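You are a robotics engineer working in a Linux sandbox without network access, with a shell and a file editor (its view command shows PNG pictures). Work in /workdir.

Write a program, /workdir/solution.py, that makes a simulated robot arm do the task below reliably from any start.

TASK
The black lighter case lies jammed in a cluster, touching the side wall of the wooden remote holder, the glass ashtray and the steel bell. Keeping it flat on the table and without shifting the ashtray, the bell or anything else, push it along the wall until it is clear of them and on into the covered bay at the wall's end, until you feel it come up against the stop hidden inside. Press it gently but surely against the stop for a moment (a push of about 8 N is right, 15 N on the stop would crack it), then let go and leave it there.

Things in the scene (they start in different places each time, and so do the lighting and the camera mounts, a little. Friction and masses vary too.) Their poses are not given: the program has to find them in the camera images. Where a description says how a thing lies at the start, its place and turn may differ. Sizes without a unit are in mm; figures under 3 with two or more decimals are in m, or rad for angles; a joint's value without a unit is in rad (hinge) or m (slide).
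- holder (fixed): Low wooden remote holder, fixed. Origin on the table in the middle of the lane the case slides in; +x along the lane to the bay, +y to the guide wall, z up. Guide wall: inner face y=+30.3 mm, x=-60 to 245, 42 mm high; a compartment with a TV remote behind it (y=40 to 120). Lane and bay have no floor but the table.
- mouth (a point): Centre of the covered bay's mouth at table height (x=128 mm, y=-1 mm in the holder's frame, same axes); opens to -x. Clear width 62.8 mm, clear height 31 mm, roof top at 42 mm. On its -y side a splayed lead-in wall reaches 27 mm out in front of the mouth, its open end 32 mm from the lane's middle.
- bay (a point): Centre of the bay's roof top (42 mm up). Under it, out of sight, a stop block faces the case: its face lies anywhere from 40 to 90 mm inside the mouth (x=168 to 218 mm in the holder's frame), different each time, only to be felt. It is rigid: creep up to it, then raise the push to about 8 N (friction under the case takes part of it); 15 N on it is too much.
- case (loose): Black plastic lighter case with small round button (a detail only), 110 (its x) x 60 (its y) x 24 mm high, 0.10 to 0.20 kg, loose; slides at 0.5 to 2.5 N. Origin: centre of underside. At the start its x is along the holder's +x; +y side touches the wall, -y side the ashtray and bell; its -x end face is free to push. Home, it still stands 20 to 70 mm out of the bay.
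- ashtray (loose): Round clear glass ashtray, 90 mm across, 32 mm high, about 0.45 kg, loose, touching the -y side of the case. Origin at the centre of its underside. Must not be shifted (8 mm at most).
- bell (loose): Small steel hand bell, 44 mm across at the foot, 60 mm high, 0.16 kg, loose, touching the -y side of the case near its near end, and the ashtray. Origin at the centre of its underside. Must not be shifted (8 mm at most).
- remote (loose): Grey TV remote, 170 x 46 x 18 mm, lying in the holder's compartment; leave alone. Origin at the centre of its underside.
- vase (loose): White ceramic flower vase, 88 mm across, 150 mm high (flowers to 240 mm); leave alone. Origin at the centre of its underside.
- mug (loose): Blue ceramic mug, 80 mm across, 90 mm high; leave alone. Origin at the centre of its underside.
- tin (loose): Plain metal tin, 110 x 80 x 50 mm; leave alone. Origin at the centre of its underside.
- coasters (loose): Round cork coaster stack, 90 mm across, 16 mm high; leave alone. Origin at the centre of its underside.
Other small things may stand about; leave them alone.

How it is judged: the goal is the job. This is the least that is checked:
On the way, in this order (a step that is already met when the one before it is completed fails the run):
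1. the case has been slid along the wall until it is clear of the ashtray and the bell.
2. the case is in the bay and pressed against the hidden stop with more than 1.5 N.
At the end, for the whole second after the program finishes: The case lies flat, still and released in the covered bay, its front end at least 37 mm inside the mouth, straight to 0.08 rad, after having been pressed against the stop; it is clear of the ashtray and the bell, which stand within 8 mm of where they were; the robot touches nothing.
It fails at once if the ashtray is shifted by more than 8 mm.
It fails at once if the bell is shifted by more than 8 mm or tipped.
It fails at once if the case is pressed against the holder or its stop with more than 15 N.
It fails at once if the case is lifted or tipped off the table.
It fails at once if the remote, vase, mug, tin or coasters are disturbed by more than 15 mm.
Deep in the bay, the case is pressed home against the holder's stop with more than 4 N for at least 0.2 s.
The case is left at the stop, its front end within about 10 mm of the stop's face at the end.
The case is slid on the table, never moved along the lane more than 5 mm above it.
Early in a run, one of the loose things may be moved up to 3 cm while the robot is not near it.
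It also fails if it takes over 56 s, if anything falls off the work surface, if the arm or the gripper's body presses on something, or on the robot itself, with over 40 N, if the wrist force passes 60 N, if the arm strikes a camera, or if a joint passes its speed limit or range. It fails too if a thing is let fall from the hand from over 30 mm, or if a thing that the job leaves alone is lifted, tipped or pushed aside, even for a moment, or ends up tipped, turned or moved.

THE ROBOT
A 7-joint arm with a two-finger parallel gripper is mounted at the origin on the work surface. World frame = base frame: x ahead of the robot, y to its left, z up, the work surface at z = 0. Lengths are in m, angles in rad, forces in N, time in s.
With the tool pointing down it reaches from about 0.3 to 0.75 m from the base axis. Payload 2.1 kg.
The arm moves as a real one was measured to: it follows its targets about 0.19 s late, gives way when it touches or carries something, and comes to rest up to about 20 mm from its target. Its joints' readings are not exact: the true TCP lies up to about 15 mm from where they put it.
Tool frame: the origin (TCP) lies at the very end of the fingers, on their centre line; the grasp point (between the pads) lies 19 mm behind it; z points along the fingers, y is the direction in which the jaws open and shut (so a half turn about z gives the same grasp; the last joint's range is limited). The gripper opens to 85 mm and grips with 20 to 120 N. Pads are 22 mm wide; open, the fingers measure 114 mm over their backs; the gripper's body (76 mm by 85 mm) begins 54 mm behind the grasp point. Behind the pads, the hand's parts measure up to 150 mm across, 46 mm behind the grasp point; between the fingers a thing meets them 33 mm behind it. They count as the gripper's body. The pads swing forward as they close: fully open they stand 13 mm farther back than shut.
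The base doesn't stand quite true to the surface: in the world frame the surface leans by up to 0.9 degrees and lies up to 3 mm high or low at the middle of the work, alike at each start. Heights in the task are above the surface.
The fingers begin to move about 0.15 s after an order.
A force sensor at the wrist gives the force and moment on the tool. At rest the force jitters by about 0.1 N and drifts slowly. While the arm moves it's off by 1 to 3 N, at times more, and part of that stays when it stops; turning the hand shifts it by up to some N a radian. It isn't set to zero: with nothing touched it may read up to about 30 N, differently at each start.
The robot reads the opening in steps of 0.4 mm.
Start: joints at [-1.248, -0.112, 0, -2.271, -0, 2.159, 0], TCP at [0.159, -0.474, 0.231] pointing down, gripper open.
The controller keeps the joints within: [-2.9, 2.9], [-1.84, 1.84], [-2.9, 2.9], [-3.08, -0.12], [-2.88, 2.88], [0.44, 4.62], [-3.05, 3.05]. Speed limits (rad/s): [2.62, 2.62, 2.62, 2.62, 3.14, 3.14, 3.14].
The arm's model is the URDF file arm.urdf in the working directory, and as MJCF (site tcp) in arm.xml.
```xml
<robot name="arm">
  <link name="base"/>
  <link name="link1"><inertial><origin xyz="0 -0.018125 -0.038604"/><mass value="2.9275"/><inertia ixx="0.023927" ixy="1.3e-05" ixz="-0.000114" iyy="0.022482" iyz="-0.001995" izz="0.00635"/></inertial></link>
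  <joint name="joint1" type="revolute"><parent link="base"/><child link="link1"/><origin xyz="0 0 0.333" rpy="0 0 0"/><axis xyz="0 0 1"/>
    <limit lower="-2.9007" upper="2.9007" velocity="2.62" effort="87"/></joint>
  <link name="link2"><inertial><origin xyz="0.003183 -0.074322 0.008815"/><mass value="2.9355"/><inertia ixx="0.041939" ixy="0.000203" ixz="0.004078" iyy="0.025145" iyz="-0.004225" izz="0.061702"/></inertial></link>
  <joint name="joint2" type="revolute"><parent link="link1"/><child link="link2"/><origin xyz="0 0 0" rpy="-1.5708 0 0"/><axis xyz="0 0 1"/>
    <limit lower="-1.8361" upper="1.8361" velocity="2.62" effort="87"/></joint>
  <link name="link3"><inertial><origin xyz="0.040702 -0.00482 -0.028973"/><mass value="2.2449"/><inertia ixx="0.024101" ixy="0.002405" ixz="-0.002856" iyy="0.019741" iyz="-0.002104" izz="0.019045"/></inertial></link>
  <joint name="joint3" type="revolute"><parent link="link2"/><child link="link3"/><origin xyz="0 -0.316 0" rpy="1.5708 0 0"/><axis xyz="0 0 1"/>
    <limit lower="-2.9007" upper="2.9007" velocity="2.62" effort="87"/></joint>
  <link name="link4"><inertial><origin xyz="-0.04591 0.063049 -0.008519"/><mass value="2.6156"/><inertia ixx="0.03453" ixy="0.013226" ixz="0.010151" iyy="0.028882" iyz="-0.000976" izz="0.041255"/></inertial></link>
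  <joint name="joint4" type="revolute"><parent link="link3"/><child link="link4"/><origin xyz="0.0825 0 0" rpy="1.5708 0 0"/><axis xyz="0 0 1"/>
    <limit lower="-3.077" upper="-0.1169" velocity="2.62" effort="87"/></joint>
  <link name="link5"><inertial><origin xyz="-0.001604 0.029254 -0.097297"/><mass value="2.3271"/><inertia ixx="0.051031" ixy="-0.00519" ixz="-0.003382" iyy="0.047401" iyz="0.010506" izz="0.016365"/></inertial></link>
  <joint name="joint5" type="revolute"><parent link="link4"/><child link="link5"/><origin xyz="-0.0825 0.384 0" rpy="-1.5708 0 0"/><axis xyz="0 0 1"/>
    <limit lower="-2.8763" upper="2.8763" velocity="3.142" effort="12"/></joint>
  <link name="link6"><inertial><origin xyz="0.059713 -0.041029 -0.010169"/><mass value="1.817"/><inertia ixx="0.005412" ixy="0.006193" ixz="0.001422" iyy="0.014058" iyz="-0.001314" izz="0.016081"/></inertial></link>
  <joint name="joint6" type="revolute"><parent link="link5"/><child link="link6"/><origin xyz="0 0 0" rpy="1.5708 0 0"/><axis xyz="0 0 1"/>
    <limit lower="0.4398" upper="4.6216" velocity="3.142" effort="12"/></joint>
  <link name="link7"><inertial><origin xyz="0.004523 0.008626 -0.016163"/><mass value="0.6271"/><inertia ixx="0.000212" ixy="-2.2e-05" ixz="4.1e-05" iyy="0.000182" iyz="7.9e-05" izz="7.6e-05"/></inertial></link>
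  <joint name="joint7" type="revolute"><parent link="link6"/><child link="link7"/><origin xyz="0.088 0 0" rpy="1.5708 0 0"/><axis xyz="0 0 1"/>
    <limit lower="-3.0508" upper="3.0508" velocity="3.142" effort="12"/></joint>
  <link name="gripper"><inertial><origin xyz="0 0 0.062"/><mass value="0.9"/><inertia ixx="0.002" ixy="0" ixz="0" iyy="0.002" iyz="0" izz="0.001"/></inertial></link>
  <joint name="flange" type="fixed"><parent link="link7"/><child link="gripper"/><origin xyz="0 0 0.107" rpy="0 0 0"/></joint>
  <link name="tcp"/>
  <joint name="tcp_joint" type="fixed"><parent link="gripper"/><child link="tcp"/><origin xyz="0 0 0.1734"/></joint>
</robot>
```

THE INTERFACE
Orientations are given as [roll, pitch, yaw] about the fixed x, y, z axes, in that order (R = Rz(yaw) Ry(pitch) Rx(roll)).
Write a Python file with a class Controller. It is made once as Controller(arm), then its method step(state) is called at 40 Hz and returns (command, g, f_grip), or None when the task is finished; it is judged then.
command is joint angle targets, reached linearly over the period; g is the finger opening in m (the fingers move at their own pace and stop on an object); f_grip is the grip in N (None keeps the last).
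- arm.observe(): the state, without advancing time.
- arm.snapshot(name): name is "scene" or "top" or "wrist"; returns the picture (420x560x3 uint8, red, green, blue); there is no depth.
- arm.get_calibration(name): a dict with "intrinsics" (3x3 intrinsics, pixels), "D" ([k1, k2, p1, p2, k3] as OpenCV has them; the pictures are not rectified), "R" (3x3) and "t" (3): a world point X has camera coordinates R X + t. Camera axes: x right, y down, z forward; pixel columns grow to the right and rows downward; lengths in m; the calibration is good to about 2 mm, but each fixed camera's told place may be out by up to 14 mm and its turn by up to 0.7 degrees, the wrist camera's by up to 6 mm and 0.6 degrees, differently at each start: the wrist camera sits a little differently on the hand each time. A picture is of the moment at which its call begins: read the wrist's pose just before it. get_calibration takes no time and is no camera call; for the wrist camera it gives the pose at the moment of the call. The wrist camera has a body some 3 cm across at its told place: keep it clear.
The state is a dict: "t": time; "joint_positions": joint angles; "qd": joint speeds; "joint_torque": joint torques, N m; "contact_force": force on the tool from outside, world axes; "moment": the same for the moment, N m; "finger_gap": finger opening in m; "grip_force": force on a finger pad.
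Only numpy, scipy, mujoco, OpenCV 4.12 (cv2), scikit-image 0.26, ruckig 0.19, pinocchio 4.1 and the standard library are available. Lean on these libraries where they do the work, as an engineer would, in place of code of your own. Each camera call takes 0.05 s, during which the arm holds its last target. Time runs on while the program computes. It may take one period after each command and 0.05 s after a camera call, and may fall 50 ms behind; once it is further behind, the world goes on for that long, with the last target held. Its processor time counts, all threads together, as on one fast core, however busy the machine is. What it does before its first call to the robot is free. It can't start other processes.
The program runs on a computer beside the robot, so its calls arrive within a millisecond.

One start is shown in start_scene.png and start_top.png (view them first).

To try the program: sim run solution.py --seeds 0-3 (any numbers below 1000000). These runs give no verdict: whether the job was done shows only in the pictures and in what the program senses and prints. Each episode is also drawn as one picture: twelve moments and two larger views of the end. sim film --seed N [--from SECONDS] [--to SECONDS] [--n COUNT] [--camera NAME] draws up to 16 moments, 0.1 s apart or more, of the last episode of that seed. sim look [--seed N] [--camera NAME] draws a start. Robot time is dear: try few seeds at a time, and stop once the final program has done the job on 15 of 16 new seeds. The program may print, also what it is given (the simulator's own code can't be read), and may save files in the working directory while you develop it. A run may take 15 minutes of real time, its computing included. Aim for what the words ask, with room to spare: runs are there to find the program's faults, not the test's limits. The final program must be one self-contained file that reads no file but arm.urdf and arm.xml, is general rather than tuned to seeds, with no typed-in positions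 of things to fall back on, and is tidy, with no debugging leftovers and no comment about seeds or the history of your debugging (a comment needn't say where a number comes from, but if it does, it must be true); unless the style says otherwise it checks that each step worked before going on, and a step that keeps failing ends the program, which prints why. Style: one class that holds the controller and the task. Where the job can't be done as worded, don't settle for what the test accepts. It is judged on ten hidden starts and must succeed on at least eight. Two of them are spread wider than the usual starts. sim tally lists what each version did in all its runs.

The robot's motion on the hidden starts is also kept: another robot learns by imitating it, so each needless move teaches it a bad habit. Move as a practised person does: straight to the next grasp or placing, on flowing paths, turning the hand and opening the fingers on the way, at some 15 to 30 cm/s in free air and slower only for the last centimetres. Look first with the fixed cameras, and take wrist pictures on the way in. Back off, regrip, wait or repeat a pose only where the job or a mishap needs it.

View /workdir/start_scene.png

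View /workdir/start_top.png

```bash
cd /workdir; ls -la; cat arm.xml; sim --help; nproc
```

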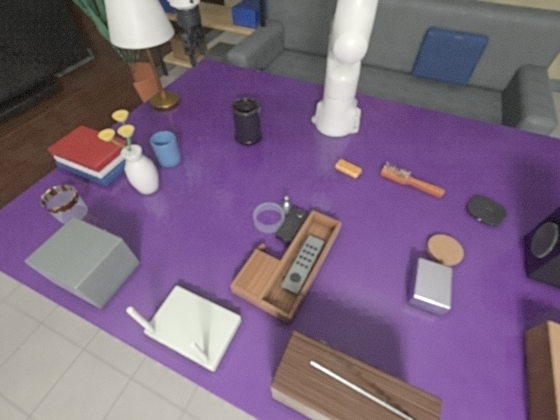

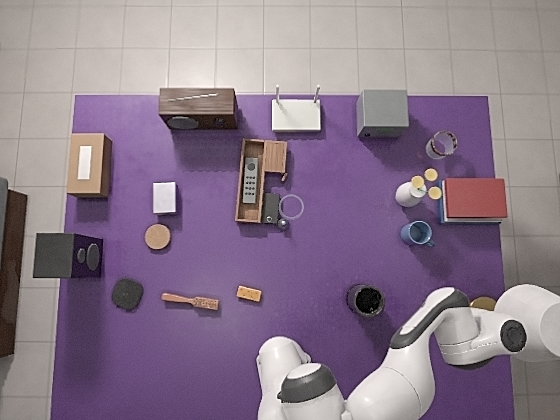

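```text
total 672
drwxr-xr-x  3 agent agent   4096 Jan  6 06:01 .
drwxr-xr-x 23 root  root    4096 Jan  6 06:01 ..
-rw-r--r--  1 agent agent   3548 Jan  1  1970 arm.urdf
-rw-r--r--  1 agent agent   2521 Jan  1  1970 arm.xml
drwxr-xr-x  2 agent agent   4096 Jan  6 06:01 pics
-rw-r--r--  1 agent agent 339430 Jan  1  1970 start_scene.png
-rw-r--r--  1 agent agent 323742 Jan  1  1970 start_top.png
<mujoco model="arm">
  <compiler angle="radian" eulerseq="XYZ"/>
  <worldbody>
    <body name="link1" pos="0 0 0.333" euler="0 0 0">
      <joint name="joint1" axis="0 0 1" range="-2.9007 2.9007" armature="0.0796"/>
      <inertial pos="0 -0.018125 -0.038604" mass="2.9275" fullinertia="0.023927 0.022482 0.00635 1.3e-05 -0.000114 -0.001995"/>
      <body name="link2" pos="0 0 0" euler="-1.5708 0 0">
        <joint name="joint2" axis="0 0 1" range="-1.8361 1.8361" armature="0.0638"/>
        <inertial pos="0.003183 -0.074322 0.008815" mass="2.9355" fullinertia="0.041939 0.025145 0.061702 0.000203 0.004078 -0.004225"/>
        <body name="link3" pos="0 -0.316 0" euler="1.5708 0 0">
          <joint name="joint3" axis="0 0 1" range="-2.9007 2.9007" armature="0.0486"/>
          <inertial pos="0.040702 -0.00482 -0.028973" mass="2.2449" fullinertia="0.024101 0.019741 0.019045 0.002405 -0.002856 -0.002104"/>
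          <body name="link4" pos="0.0825 0 0" euler="1.5708 0 0">
            <joint name="joint4" axis="0 0 1" range="-3.077 -0.1169" armature="0.003"/>
            <inertial pos="-0.04591 0.063049 -0.008519" mass="2.6156" fullinertia="0.03453 0.028882 0.041255 0.013226 0.010151 -0.000976"/>
            <body name="link5" pos="-0.0825 0.384 0" euler="-1.5708 0 0">
              <joint name="joint5" axis="0 0 1" range="-2.8763 2.8763" armature="0.0366"/>
              <inertial pos="-0.001604 0.029254 -0.097297" mass="2.3271" fullinertia="0.051031 0.047401 0.016365 -0.00519 -0.003382 0.010506"/>
              <body name="link6" pos="0 0 0" euler="1.5708 0 0">
                <joint name="joint6" axis="0 0 1" range="0.4398 4.6216" armature="0.018"/>
                <inertial pos="0.059713 -0.041029 -0.010169" mass="1.817" fullinertia="0.005412 0.014058 0.016081 0.006193 0.001422 -0.001314"/>
                <body name="link7" pos="0.088 0 0" euler="1.5708 0 0">
                  <joint name="joint7" axis="0 0 1" range="-3.0508 3.0508" armature="0.0182"/>
                  <inertial pos="0.004523 0.008626 -0.016163" mass="0.6271" fullinertia="0.000212 0.000182 7.6e-05 -2.2e-05 4.1e-05 7.9e-05"/>
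                  <body name="gripper" pos="0 0 0.107" euler="0 0 0">
                    <inertial pos="0 0 0.062" mass="0.9" diaginertia="0.002 0.002 0.001"/>
                    <site name="tcp" pos="0 0 0.1734"/>
                  </body>
                </body>
              </body>
            </body>
          </body>
        </body>
      </body>
    </body>
  </worldbody>
</mujoco>usage: sim [-h] {run,look,film,tally} ...

positional arguments:
  {run,look,film,tally}

options:
  -h, --help            show this help message and exit
4
```

```bash
cd /workdir; for c in run look film tally; do sim $c --help; done; ls pics; sim tally; which python python3; python3 -c "import cv2,mujoco,matplotlib;print(cv2.__version__,mujoco.__version__)"
```

```bash
cd /workdir; for s in 1 2 3; do sim look --seed $s; done; sim look --seed 1 --camera wrist; ls pics
```

```text
usage: sim run [-h] [--seeds SEEDS] [--film] program

positional arguments:
  program

options:
  -h, --help     show this help message and exit
  --seeds SEEDS
  --film
usage: sim look [-h] [--seed SEED] [--camera CAMERA]

options:
  -h, --help       show this help message and exit
  --seed SEED
  --camera CAMERA
usage: sim film [-h] [--seed SEED] [--from START] [--to STOP] [--n N]
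                [--camera CAMERA]

options:
  -h, --help       show this help message and exit
  --seed SEED
  --from START
  --to STOP
  --n N
  --camera CAMERA
usage: sim tally [-h] [program]

positional arguments:
  program

options:
  -h, --help  show this help message and exit
no runs yet
/bin/python
/bin/python3
Traceback (most recent call last):
  File "<string>", line 1, in <module>
    import cv2,mujoco,matplotlib;print(cv2.__version__,mujoco.__version__)
    ^^^^^^^^^^^^^^^^^^^^^^^^^^^^
ModuleNotFoundError: No module named 'matplotlib'
```

```text
picture: /workdir/pics/look_1.png
picture: /workdir/pics/look_2.png
picture: /workdir/pics/look_3.png
picture: /workdir/pics/look_4.png
look_1.png
look_2.png
look_3.png
look_4.png
```

View /workdir/pics/look_1.png

View /workdir/pics/look_2.png

View /workdir/pics/look_3.png

View /workdir/pics/look_4.png

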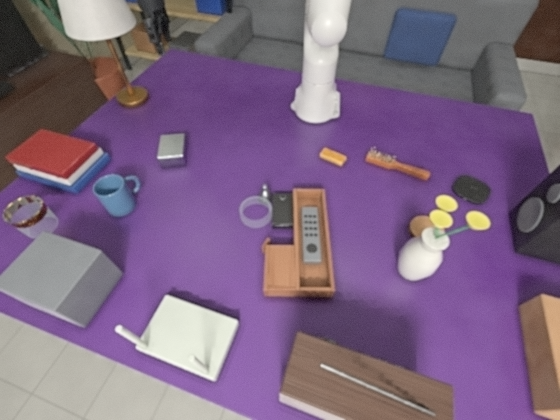

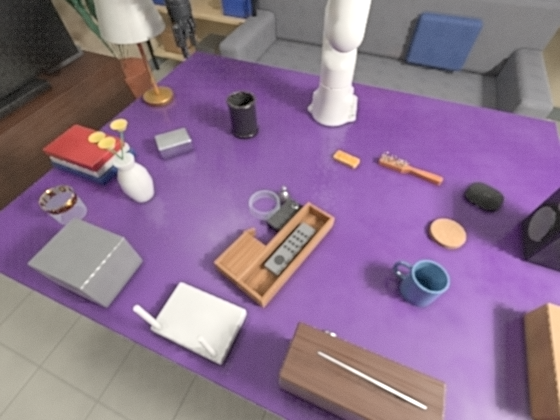

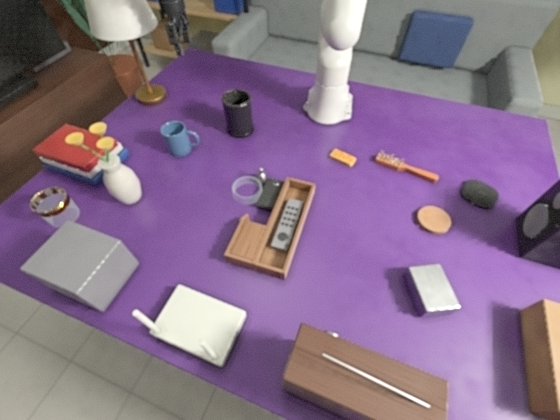

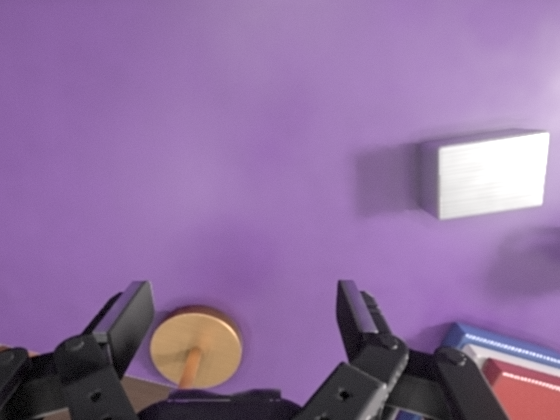

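```bash
cd /workdir; mkdir -p data; cat > probe.py <<'E'
import numpy as np, pickle, time, os
class Controller:
    def __init__(s, arm):
        s.arm=arm
        d={'state':arm.observe()}
        for n in ('top','scene','wrist'):
            d[n]=(arm.get_calibration(n), arm.snapshot(n))
        k=len([f for f in os.listdir('data') if f.startswith('p')])
        pickle.dump(d,open(f'data/p{k}_{int(abs(d["top"][0]["t"][0])*1e6)}.pkl','wb'))
        np.set_printoptions(precision=4,suppress=True)
        if k==0:
            print(d['state'])
            for n in ('top','scene','wrist'): print(n,d[n][0], -np.array(d[n][0]['R']).T@d[n][0]['t'])
    def step(s,state): return None
E
sim run probe.py --seeds 0-7; ls data pics
```

```text
seed 0: ran (1.45 s)
  peaks (forces smoothed over 0.04 s; joint_speed as a share of its limit): {'wrist_N': 0.05, 'joint_speed': 0.0}
seed 1: ran (1.45 s)
  peaks (forces smoothed over 0.04 s; joint_speed as a share of its limit): {'wrist_N': 0.05, 'joint_speed': 0.0}
  printed:
    {'t': 0.0, 'joint_positions': array([-1.248 , -0.1062,  0.    , -2.2703,  0.    ,  2.1591, -0.    ]), 'qd': array([-0.0021,  0.0003,  0.0026,  0.0023,  0.0015,  0.0015,  0.0008]), 'joint_torque': array([ -0.3473, -27.8952,  -0.3942,  23.2013,   0.6954,   2.5146,
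             0.0737]), 'contact_force': array([ 0.6062, -4.0273, -1.8057]), 'moment': array([ 0.0134, -0.0154,  0.0121]), 'grip_force': 0.0, 'finger_gap': 0.08533}
    top {'intrinsics': array([[403.6802,   0.    , 277.6006],
           [  0.    , 403.6802, 209.5087],
           [  0.    ,   0.    ,   1.    ]]), 'D': array([-0.0246,  0.    ,  0.    ,  0.    ,  0.    ]), 'R': array([[-0.0195, -0.9998, -0.0054],
           [-0.9836,  0.0202, -0.179 ],
           [ 0.1791,  0.0018, -0.9838]]), 't': array([0.0433, 0.5248, 1.3764])} [0.2706 0.0302 1.4484]
    scene {'intrinsics': array([[295.5651,   0.    , 277.7319],
           [  0.    , 295.5651, 209.6311],
           [  0.    ,   0.    ,   1.    ]]), 'D': array([0.0015, 0.    , 0.    , 0.    , 0.    ]), 'R': array([[-0.3248,  0.9458, -0.0002],
           [ 0.7668,  0.2632, -0.5854],
           [-0.5536, -0.1903, -0.8108]]), 't': array([ 0.1427, -0.389 ,  1.128 ])} [0.9691 0.1821 0.6869]
    wrist {'intrinsics': array([[320.4981,   0.    , 273.3228],
           [  0.    , 320.4981, 210.4135],
           [  0.    ,   0.    ,   1.    ]]), 'D': array([-0.0023,  0.    ,  0.    ,  0.    ,  0.    ]), 'R': array([[ 0.9481,  0.318 ,  0.0008],
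           [ 0.3009, -0.8978,  0.3216],
           [ 0.103 , -0.3047, -0.9469]]), 't': array([-0.0103, -0.5134,  0.2168])} [ 0.1419 -0.3916  0.3704]
seed 2: ran (1.45 s)
  peaks (forces smoothed over 0.04 s; joint_speed as a share of its limit): {'wrist_N': 0.05, 'joint_speed': 0.0}
seed 3: ran (1.45 s)
  peaks (forces smoothed over 0.04 s; joint_speed as a share of its limit): {'wrist_N': 0.05, 'joint_speed': 0.0}
seed 4: ran (1.45 s)
  peaks (forces smoothed over 0.04 s; joint_speed as a share of its limit): {'wrist_N': 0.05, 'joint_speed': 0.0}
seed 5: ran (1.45 s)
  peaks (forces smoothed over 0.04 s; joint_speed as a share of its limit): {'wrist_N': 0.05, 'joint_speed': 0.0}
seed 6: ran (1.45 s)
  peaks (forces smoothed over 0.04 s; joint_speed as a share of its limit): {'wrist_N': 0.05, 'joint_speed': 0.0}
seed 7: ran (1.45 s)
  peaks (forces smoothed over 0.04 s; joint_speed as a share of its limit): {'wrist_N': 0.05, 'joint_speed': 0.0}
8 run
data:
p0_43308.pkl
p1_1762.pkl
p2_12356.pkl
p3_12789.pkl
p4_24064.pkl
p5_19730.pkl
p6_8447.pkl
p7_12083.pkl

pics:
look_1.png
look_2.png
look_3.png
look_4.png
```

```bash
cd /workdir; cat > v1.py <<'E'
import pickle,glob,numpy as np,cv2
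fs=sorted(glob.glob('data/p*.pkl'))
T=[];S=[]
for f in fs:
    d=pickle.load(open(f,'rb'))
    for n,L in (('top',T),('scene',S)):
        c,im=d[n]
        p,_=cv2.projectPoints(np.array([[0.56,0.05,0.02]]),cv2.Rodrigues(np.array(c['R']))[0],c['t'],c['intrinsics'],c['D'])
        u,v=p.ravel().astype(int); r=90 if n=='top' else 110
        L.append(cv2.resize(im[v-r:v+r,u-r:u+r,::-1],(480,480),interpolation=cv2.INTER_CUBIC))
    print(f,d['top'][0]['intrinsics'][0,0],d['top'][0]['D'][0],d['wrist'][0]['intrinsics'][0,0],d['wrist'][0]['D'][0],-d['wrist'][0]['R'].T@d['wrist'][0]['t'], d['state']['contact_force'])
for L,n in((T,'t'),(S,'s')):
    cv2.imwrite(f'pics/m_{n}.png',np.vstack([np.hstack(L[:4]),np.hstack(L[4:8])]))
E
python v1.py
```

View /workdir/pics/m_t.png

View /workdir/pics/m_s.png

```text
data/p0_43308.pkl 403.68020331234675 -0.02462354532232277 320.4980964652222 -0.00227940461646702 [ 0.14190392 -0.39158282  0.37037957] [ 0.60621583 -4.02729905 -1.80573559]
data/p1_1762.pkl 403.68020331234675 -0.02462354532232277 320.4980964652222 -0.00227940461646702 [ 0.14189407 -0.39158627  0.37037544] [-0.1654413  -1.50005866 -6.01692942]
data/p2_12356.pkl 403.68020331234675 -0.02462354532232277 320.4980964652222 -0.00227940461646702 [ 0.14190655 -0.39157984  0.37038083] [1.98592782 0.02376284 0.24747156]
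data/p3_12789.pkl 403.68020331234675 -0.02462354532232277 320.4980964652222 -0.00227940461646702 [ 0.14191264 -0.39158058  0.37038325] [ 2.20568961  4.1803234  -6.99827703]
data/p4_24064.pkl 403.68020331234675 -0.02462354532232277 320.4980964652222 -0.00227940461646702 [ 0.1419038  -0.39158388  0.37037946] [-4.97853175 -0.44527502 -1.48933031]
data/p5_19730.pkl 403.68020331234675 -0.02462354532232277 320.4980964652222 -0.00227940461646702 [ 0.14189953 -0.39158423  0.37037773] [ 0.93204593 -4.90796412 -0.96853353]
data/p6_8447.pkl 403.68020331234675 -0.02462354532232277 320.4980964652222 -0.00227940461646702 [ 0.14190487 -0.39158129  0.37038005] [-2.15775647  5.5816953   0.6164653 ]
data/p7_12083.pkl 403.68020331234675 -0.02462354532232277 320.4980964652222 -0.00227940461646702 [ 0.14189677 -0.39158183  0.37037679] [ 1.17676756 -3.91659591  0.4266709 ]
```

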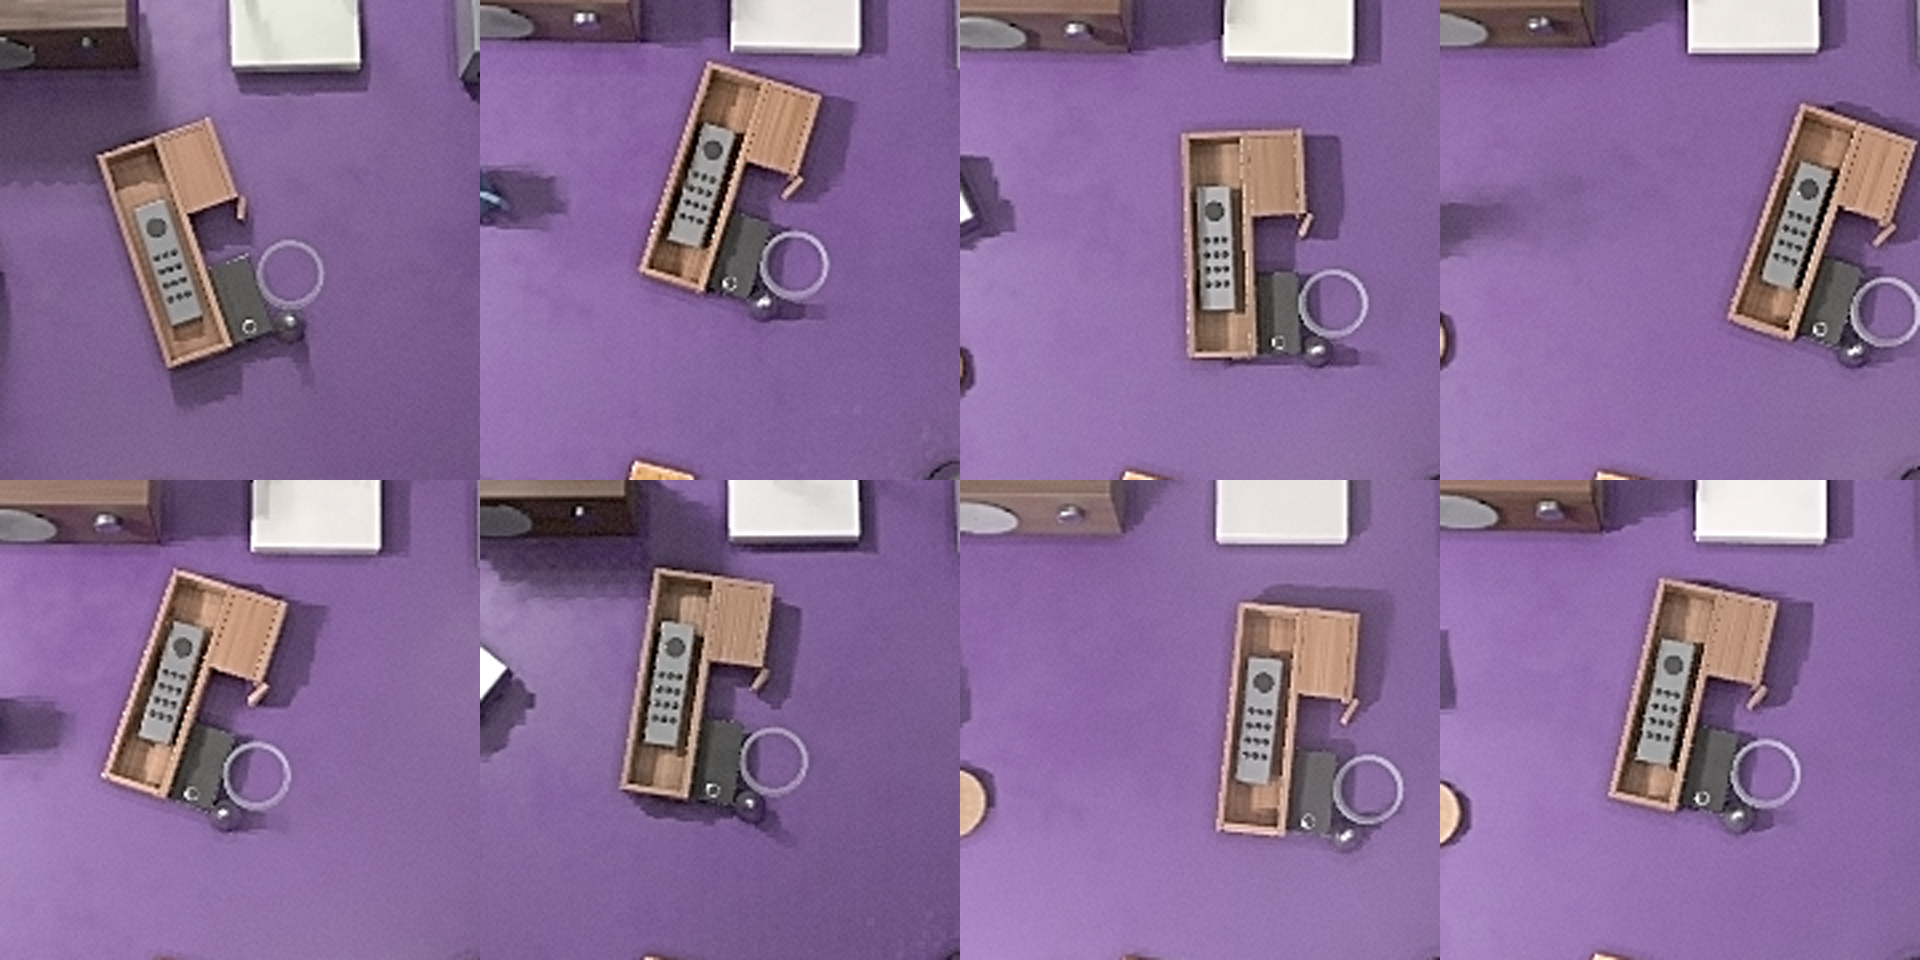

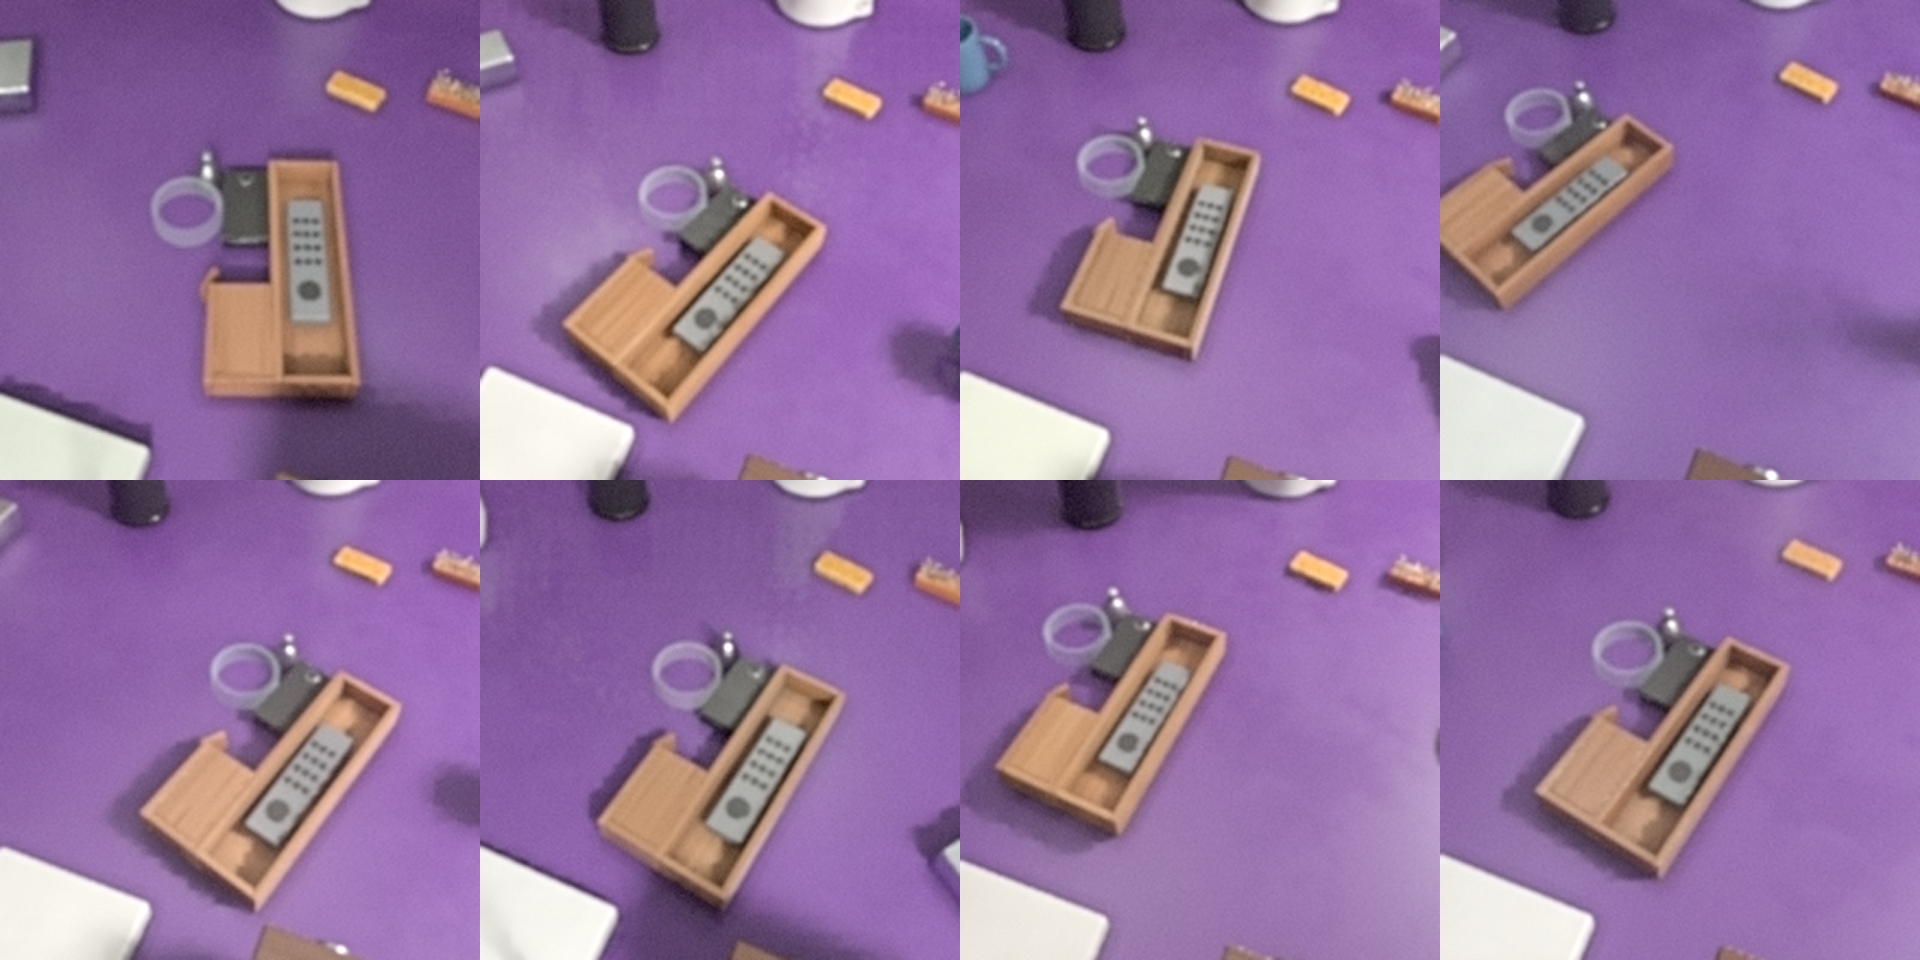

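```bash
cd /workdir; cat > lib0.py <<'E'
import numpy as np, cv2, mujoco
from scipy.spatial.transform import Rotation as Rot
def project(c,X):
    P=np.asarray(X)@np.asarray(c['R']).T+c['t']
    n=P[...,:2]/P[...,2:]
    r2=(n*n).sum(-1,keepdims=True); D=c['D']
    n=n*(1+D[0]*r2+D[1]*r2**2)
    K=c['intrinsics']; return n*[K[0,0],K[1,1]]+K[:2,2]
def sample(im,uv):
    uv=uv.astype(np.float32); return cv2.remap(im,uv[...,0],uv[...,1],cv2.INTER_LINEAR)
def wood(im):
    f=im.astype(np.float32); return (f[...,0]-f[...,2])/(f.sum(-1)+30)
def coarse(c,im):
    px=.006
    gx,gy=np.meshgrid(np.arange(0.1,1.0,px),np.arange(-.6,.6,px))
    w=sample(wood(im),project(c,np.dstack([gx,gy,gx*0+.042])))
    w=np.clip((w-.0)/.1,0,1).astype(np.float32)
    a=np.arange(-34,35)*px; u,v=np.meshgrid(a,a); best=(-1e9,)
    for yaw in np.radians(np.arange(-180,180,5)):
        x=np.cos(yaw)*u+np.sin(yaw)*v+.09; y=-np.sin(yaw)*u+np.cos(yaw)*v+.045
        box=lambda a,b,c,d,m=0:(x>a-m)&(x<b+m)&(y>c-m)&(y<d+m)
        s=lambda m:box(-.06,.245,.03,.128,m)|box(.128,.245,-.04,.04,m)
        pos=s(0)&~box(-.03,.2,.045,.115); neg=s(.025)&~s(.003)
        T=(pos/pos.sum()-neg/neg.sum()).astype(np.float32)
        r=cv2.matchTemplate(w,T,cv2.TM_CCORR); _,m,_,l=cv2.minMaxLoc(r)
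        if m>best[0]:
            p=np.array([gx[l[1]+34,l[0]+34],gy[l[1]+34,l[0]+34]])-Rot.from_euler('z',yaw).as_matrix()[:2,:2]@[.09,.045]
            best=(m,p,yaw)
    return best
m=mujoco.MjModel.from_xml_path('arm.xml'); d=mujoco.MjData(m)
def fk(q):
    d.qpos[:]=q; mujoco.mj_kinematics(m,d); mujoco.mj_comPos(m,d)
    J=np.zeros((6,7)); mujoco.mj_jacSite(m,d,J[:3],J[3:],0)
    return d.site_xpos[0].copy(),d.site_xmat[0].reshape(3,3).copy(),J
def ik(q,p,R,n=4):
    q=q.copy()
    for _ in range(n):
        p0,R0,J=fk(q); e=np.r_[p-p0,Rot.from_matrix(R@R0.T).as_rotvec()]
        k=[0,1,3,4,5,6]; q[k]+=np.linalg.solve(J[:,k],e)
    return q
E
cat > v2.py <<'E'
import pickle,glob,time
from lib0 import *
for f in sorted(glob.glob('data/p*.pkl')):
    D=pickle.load(open(f,'rb')); t=time.time(); b=coarse(*D['top']); print(f,b[0],b[1],np.degrees(b[2]),time.time()-t)
p,R,_=fk(D['state']['joint_positions']); c=D['wrist'][0]
print(R.T@(-c['R'].T@c['t']-p), R.T@c['R'].T, R)
W=[cv2.resize(pickle.load(open(f,'rb'))['wrist'][1][240:,:,::-1],None,fx=1.6,fy=1.6,interpolation=cv2.INTER_CUBIC) for f in sorted(glob.glob('data/p*.pkl'))]
cv2.imwrite('pics/m.png',np.hstack([np.vstack(W[:4]),np.vstack(W[4:])]))
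E
python v2.py
```

View /workdir/pics/m.png

```text
data/p0_43308.pkl 0.8497312068939209 [0.48681857 0.04693202] 20.0 0.09365248680114746
data/p1_1762.pkl 0.8645628094673157 [0.53541982 0.01582705] -14.999999999999998 0.06322097778320312
data/p2_12356.pkl 0.8378586769104004 [ 0.47026449 -0.06467278] 5.0 0.05720686912536621
data/p3_12789.pkl 0.8703649044036865 [ 0.46803676 -0.14950436] -20.0 0.056298017501831055
data/p4_24064.pkl 0.8317947387695312 [0.49941982 0.08782705] -14.999999999999998 0.05447244644165039
data/p5_19730.pkl 0.8105653524398804 [0.50755313 0.04931199] -10.0 0.04897451400756836
data/p6_8447.pkl 0.8545457124710083 [ 0.46842047 -0.10298474] -5.0 0.054999589920043945
data/p7_12083.pkl 0.8402894139289856 [0.48955313 0.00131199] -10.0 0.06797671318054199
[-0.08397375 -0.01034805 -0.14111103] [[-8.38633807e-04  9.45252971e-01  3.26337429e-01]
 [-9.99999344e-01 -5.38037987e-04 -1.01138031e-03]
 [-7.80428311e-04 -3.26338063e-01  9.45252802e-01]] [[ 3.17215271e-01 -9.48352267e-01 -1.56488261e-03]
 [-9.48340601e-01 -3.17219131e-01  4.70404483e-03]
 [-4.95750229e-03 -8.15314441e-06 -9.99987711e-01]]
```

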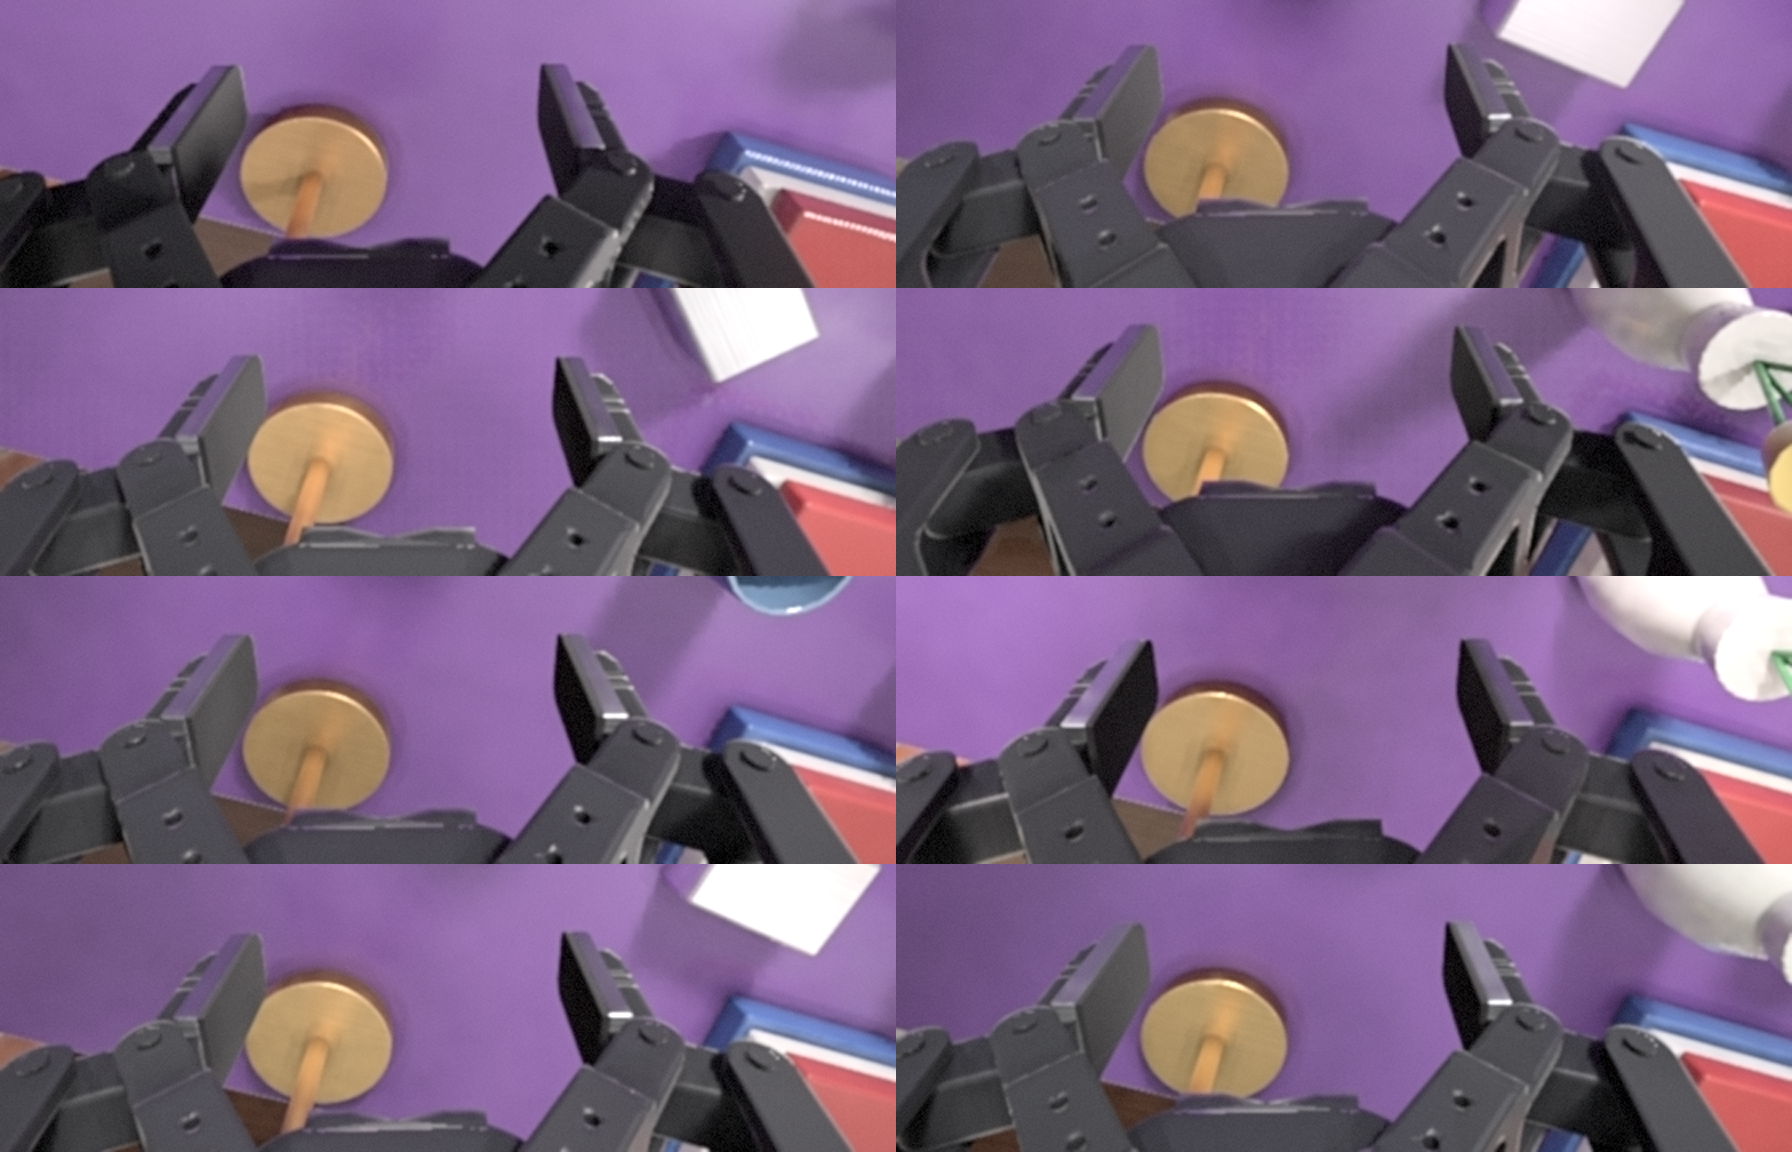

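```bash
cd /workdir; cat lib0.py > probe2.py; cat >> probe2.py <<'E'
import pickle,os
class Controller:
    def __init__(s, arm):
        s.arm=arm; s.log=[]; s.pics=[]; s.g=s.run()
    def step(s,state):
        s.s=state; return next(s.g,None)
    def snap(s):
        st=s.arm.observe(); s.pics.append((st,s.arm.get_calibration('wrist'),s.arm.snapshot('wrist')))
    def move(s,p1,y1,T,arc=0,snaps=(),lin=False):
        p0,y0=s.p,s.y; n=int(T*40)
        for i in range(1,n+1):
            u=i/n; u=u if lin else u**3*(10-15*u+6*u*u)
            s.p=p0+(p1-p0)*u+[0,0,arc*np.sin(np.pi*u)]; s.y=y0+(y1-y0)*u
            s.q=ik(s.q,s.p,Rot.from_euler('xyz',[np.pi,0,s.y]).as_matrix())
            s.log.append((s.s,s.q.copy()))
            if i in snaps: s.snap()
            yield s.q,0.,60
    def run(s):
        top=(s.arm.get_calibration('top'),s.arm.snapshot('top')); s.snap()
        _,o,yaw=coarse(*top); R=Rot.from_euler('z',yaw).as_matrix(); H=lambda *x:np.r_[o,0]+R@x
        s.q=s.s['joint_positions'].copy(); s.q[2]=0; s.p,R0,_=fk(s.q); s.y=np.arctan2(R0[1,0],R0[0,0]); y=yaw-np.pi/2
        yield from s.move(H(-.08,0,.24),y,3,.06,(70,90,110))
        yield from s.move(s.p,y,.6); s.snap()
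        yield from s.move(H(-.08,0,.1),y,1.2,0,(24,))
        yield from s.move(s.p,y,.8); s.snap()
        yield from s.move(H(.04,0,.1),y,2,lin=True); s.snap()
        yield from s.move(H(.07,0,.1),y,2,lin=True)
        yield from s.move(s.p,y,1); s.snap()
        pickle.dump(dict(log=s.log,pics=s.pics,top=top,o=o,yaw=yaw),open(f'data/q{int(abs(top[0]["t"][0])*1e6)}.pkl','wb'))
E
sim run probe2.py --seeds 0-2; ls data pics
```

```text
seed 0: ran (12.9 s, 0.5 s of it while the program computed)
  peaks (forces smoothed over 0.04 s; joint_speed as a share of its limit): {'wrist_N': 1.2, 'joint_speed': 0.34}
seed 1: ran (12.49 s, 0.09 s of it while the program computed)
  peaks (forces smoothed over 0.04 s; joint_speed as a share of its limit): {'wrist_N': 1.58, 'joint_speed': 0.36}
seed 2: ran (12.49 s, 0.09 s of it while the program computed)
  peaks (forces smoothed over 0.04 s; joint_speed as a share of its limit): {'wrist_N': 1.7, 'joint_speed': 0.42}
seed 0 drawn, picture: /workdir/pics/film_11_0.png
seed 1 drawn, picture: /workdir/pics/film_11_1.png
seed 2 drawn, picture: /workdir/pics/film_11_2.png
3 run
data:
p0_43308.pkl
p1_1762.pkl
p2_12356.pkl
p3_12789.pkl
p4_24064.pkl
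p5_19730.pkl
p6_8447.pkl
p7_12083.pkl
q12789.pkl
q1762.pkl
q43308.pkl

pics:
film_11_0.png
film_11_1.png
film_11_2.png
look_1.png
look_2.png
look_3.png
look_4.png
m.png
m_s.png
m_t.png
```

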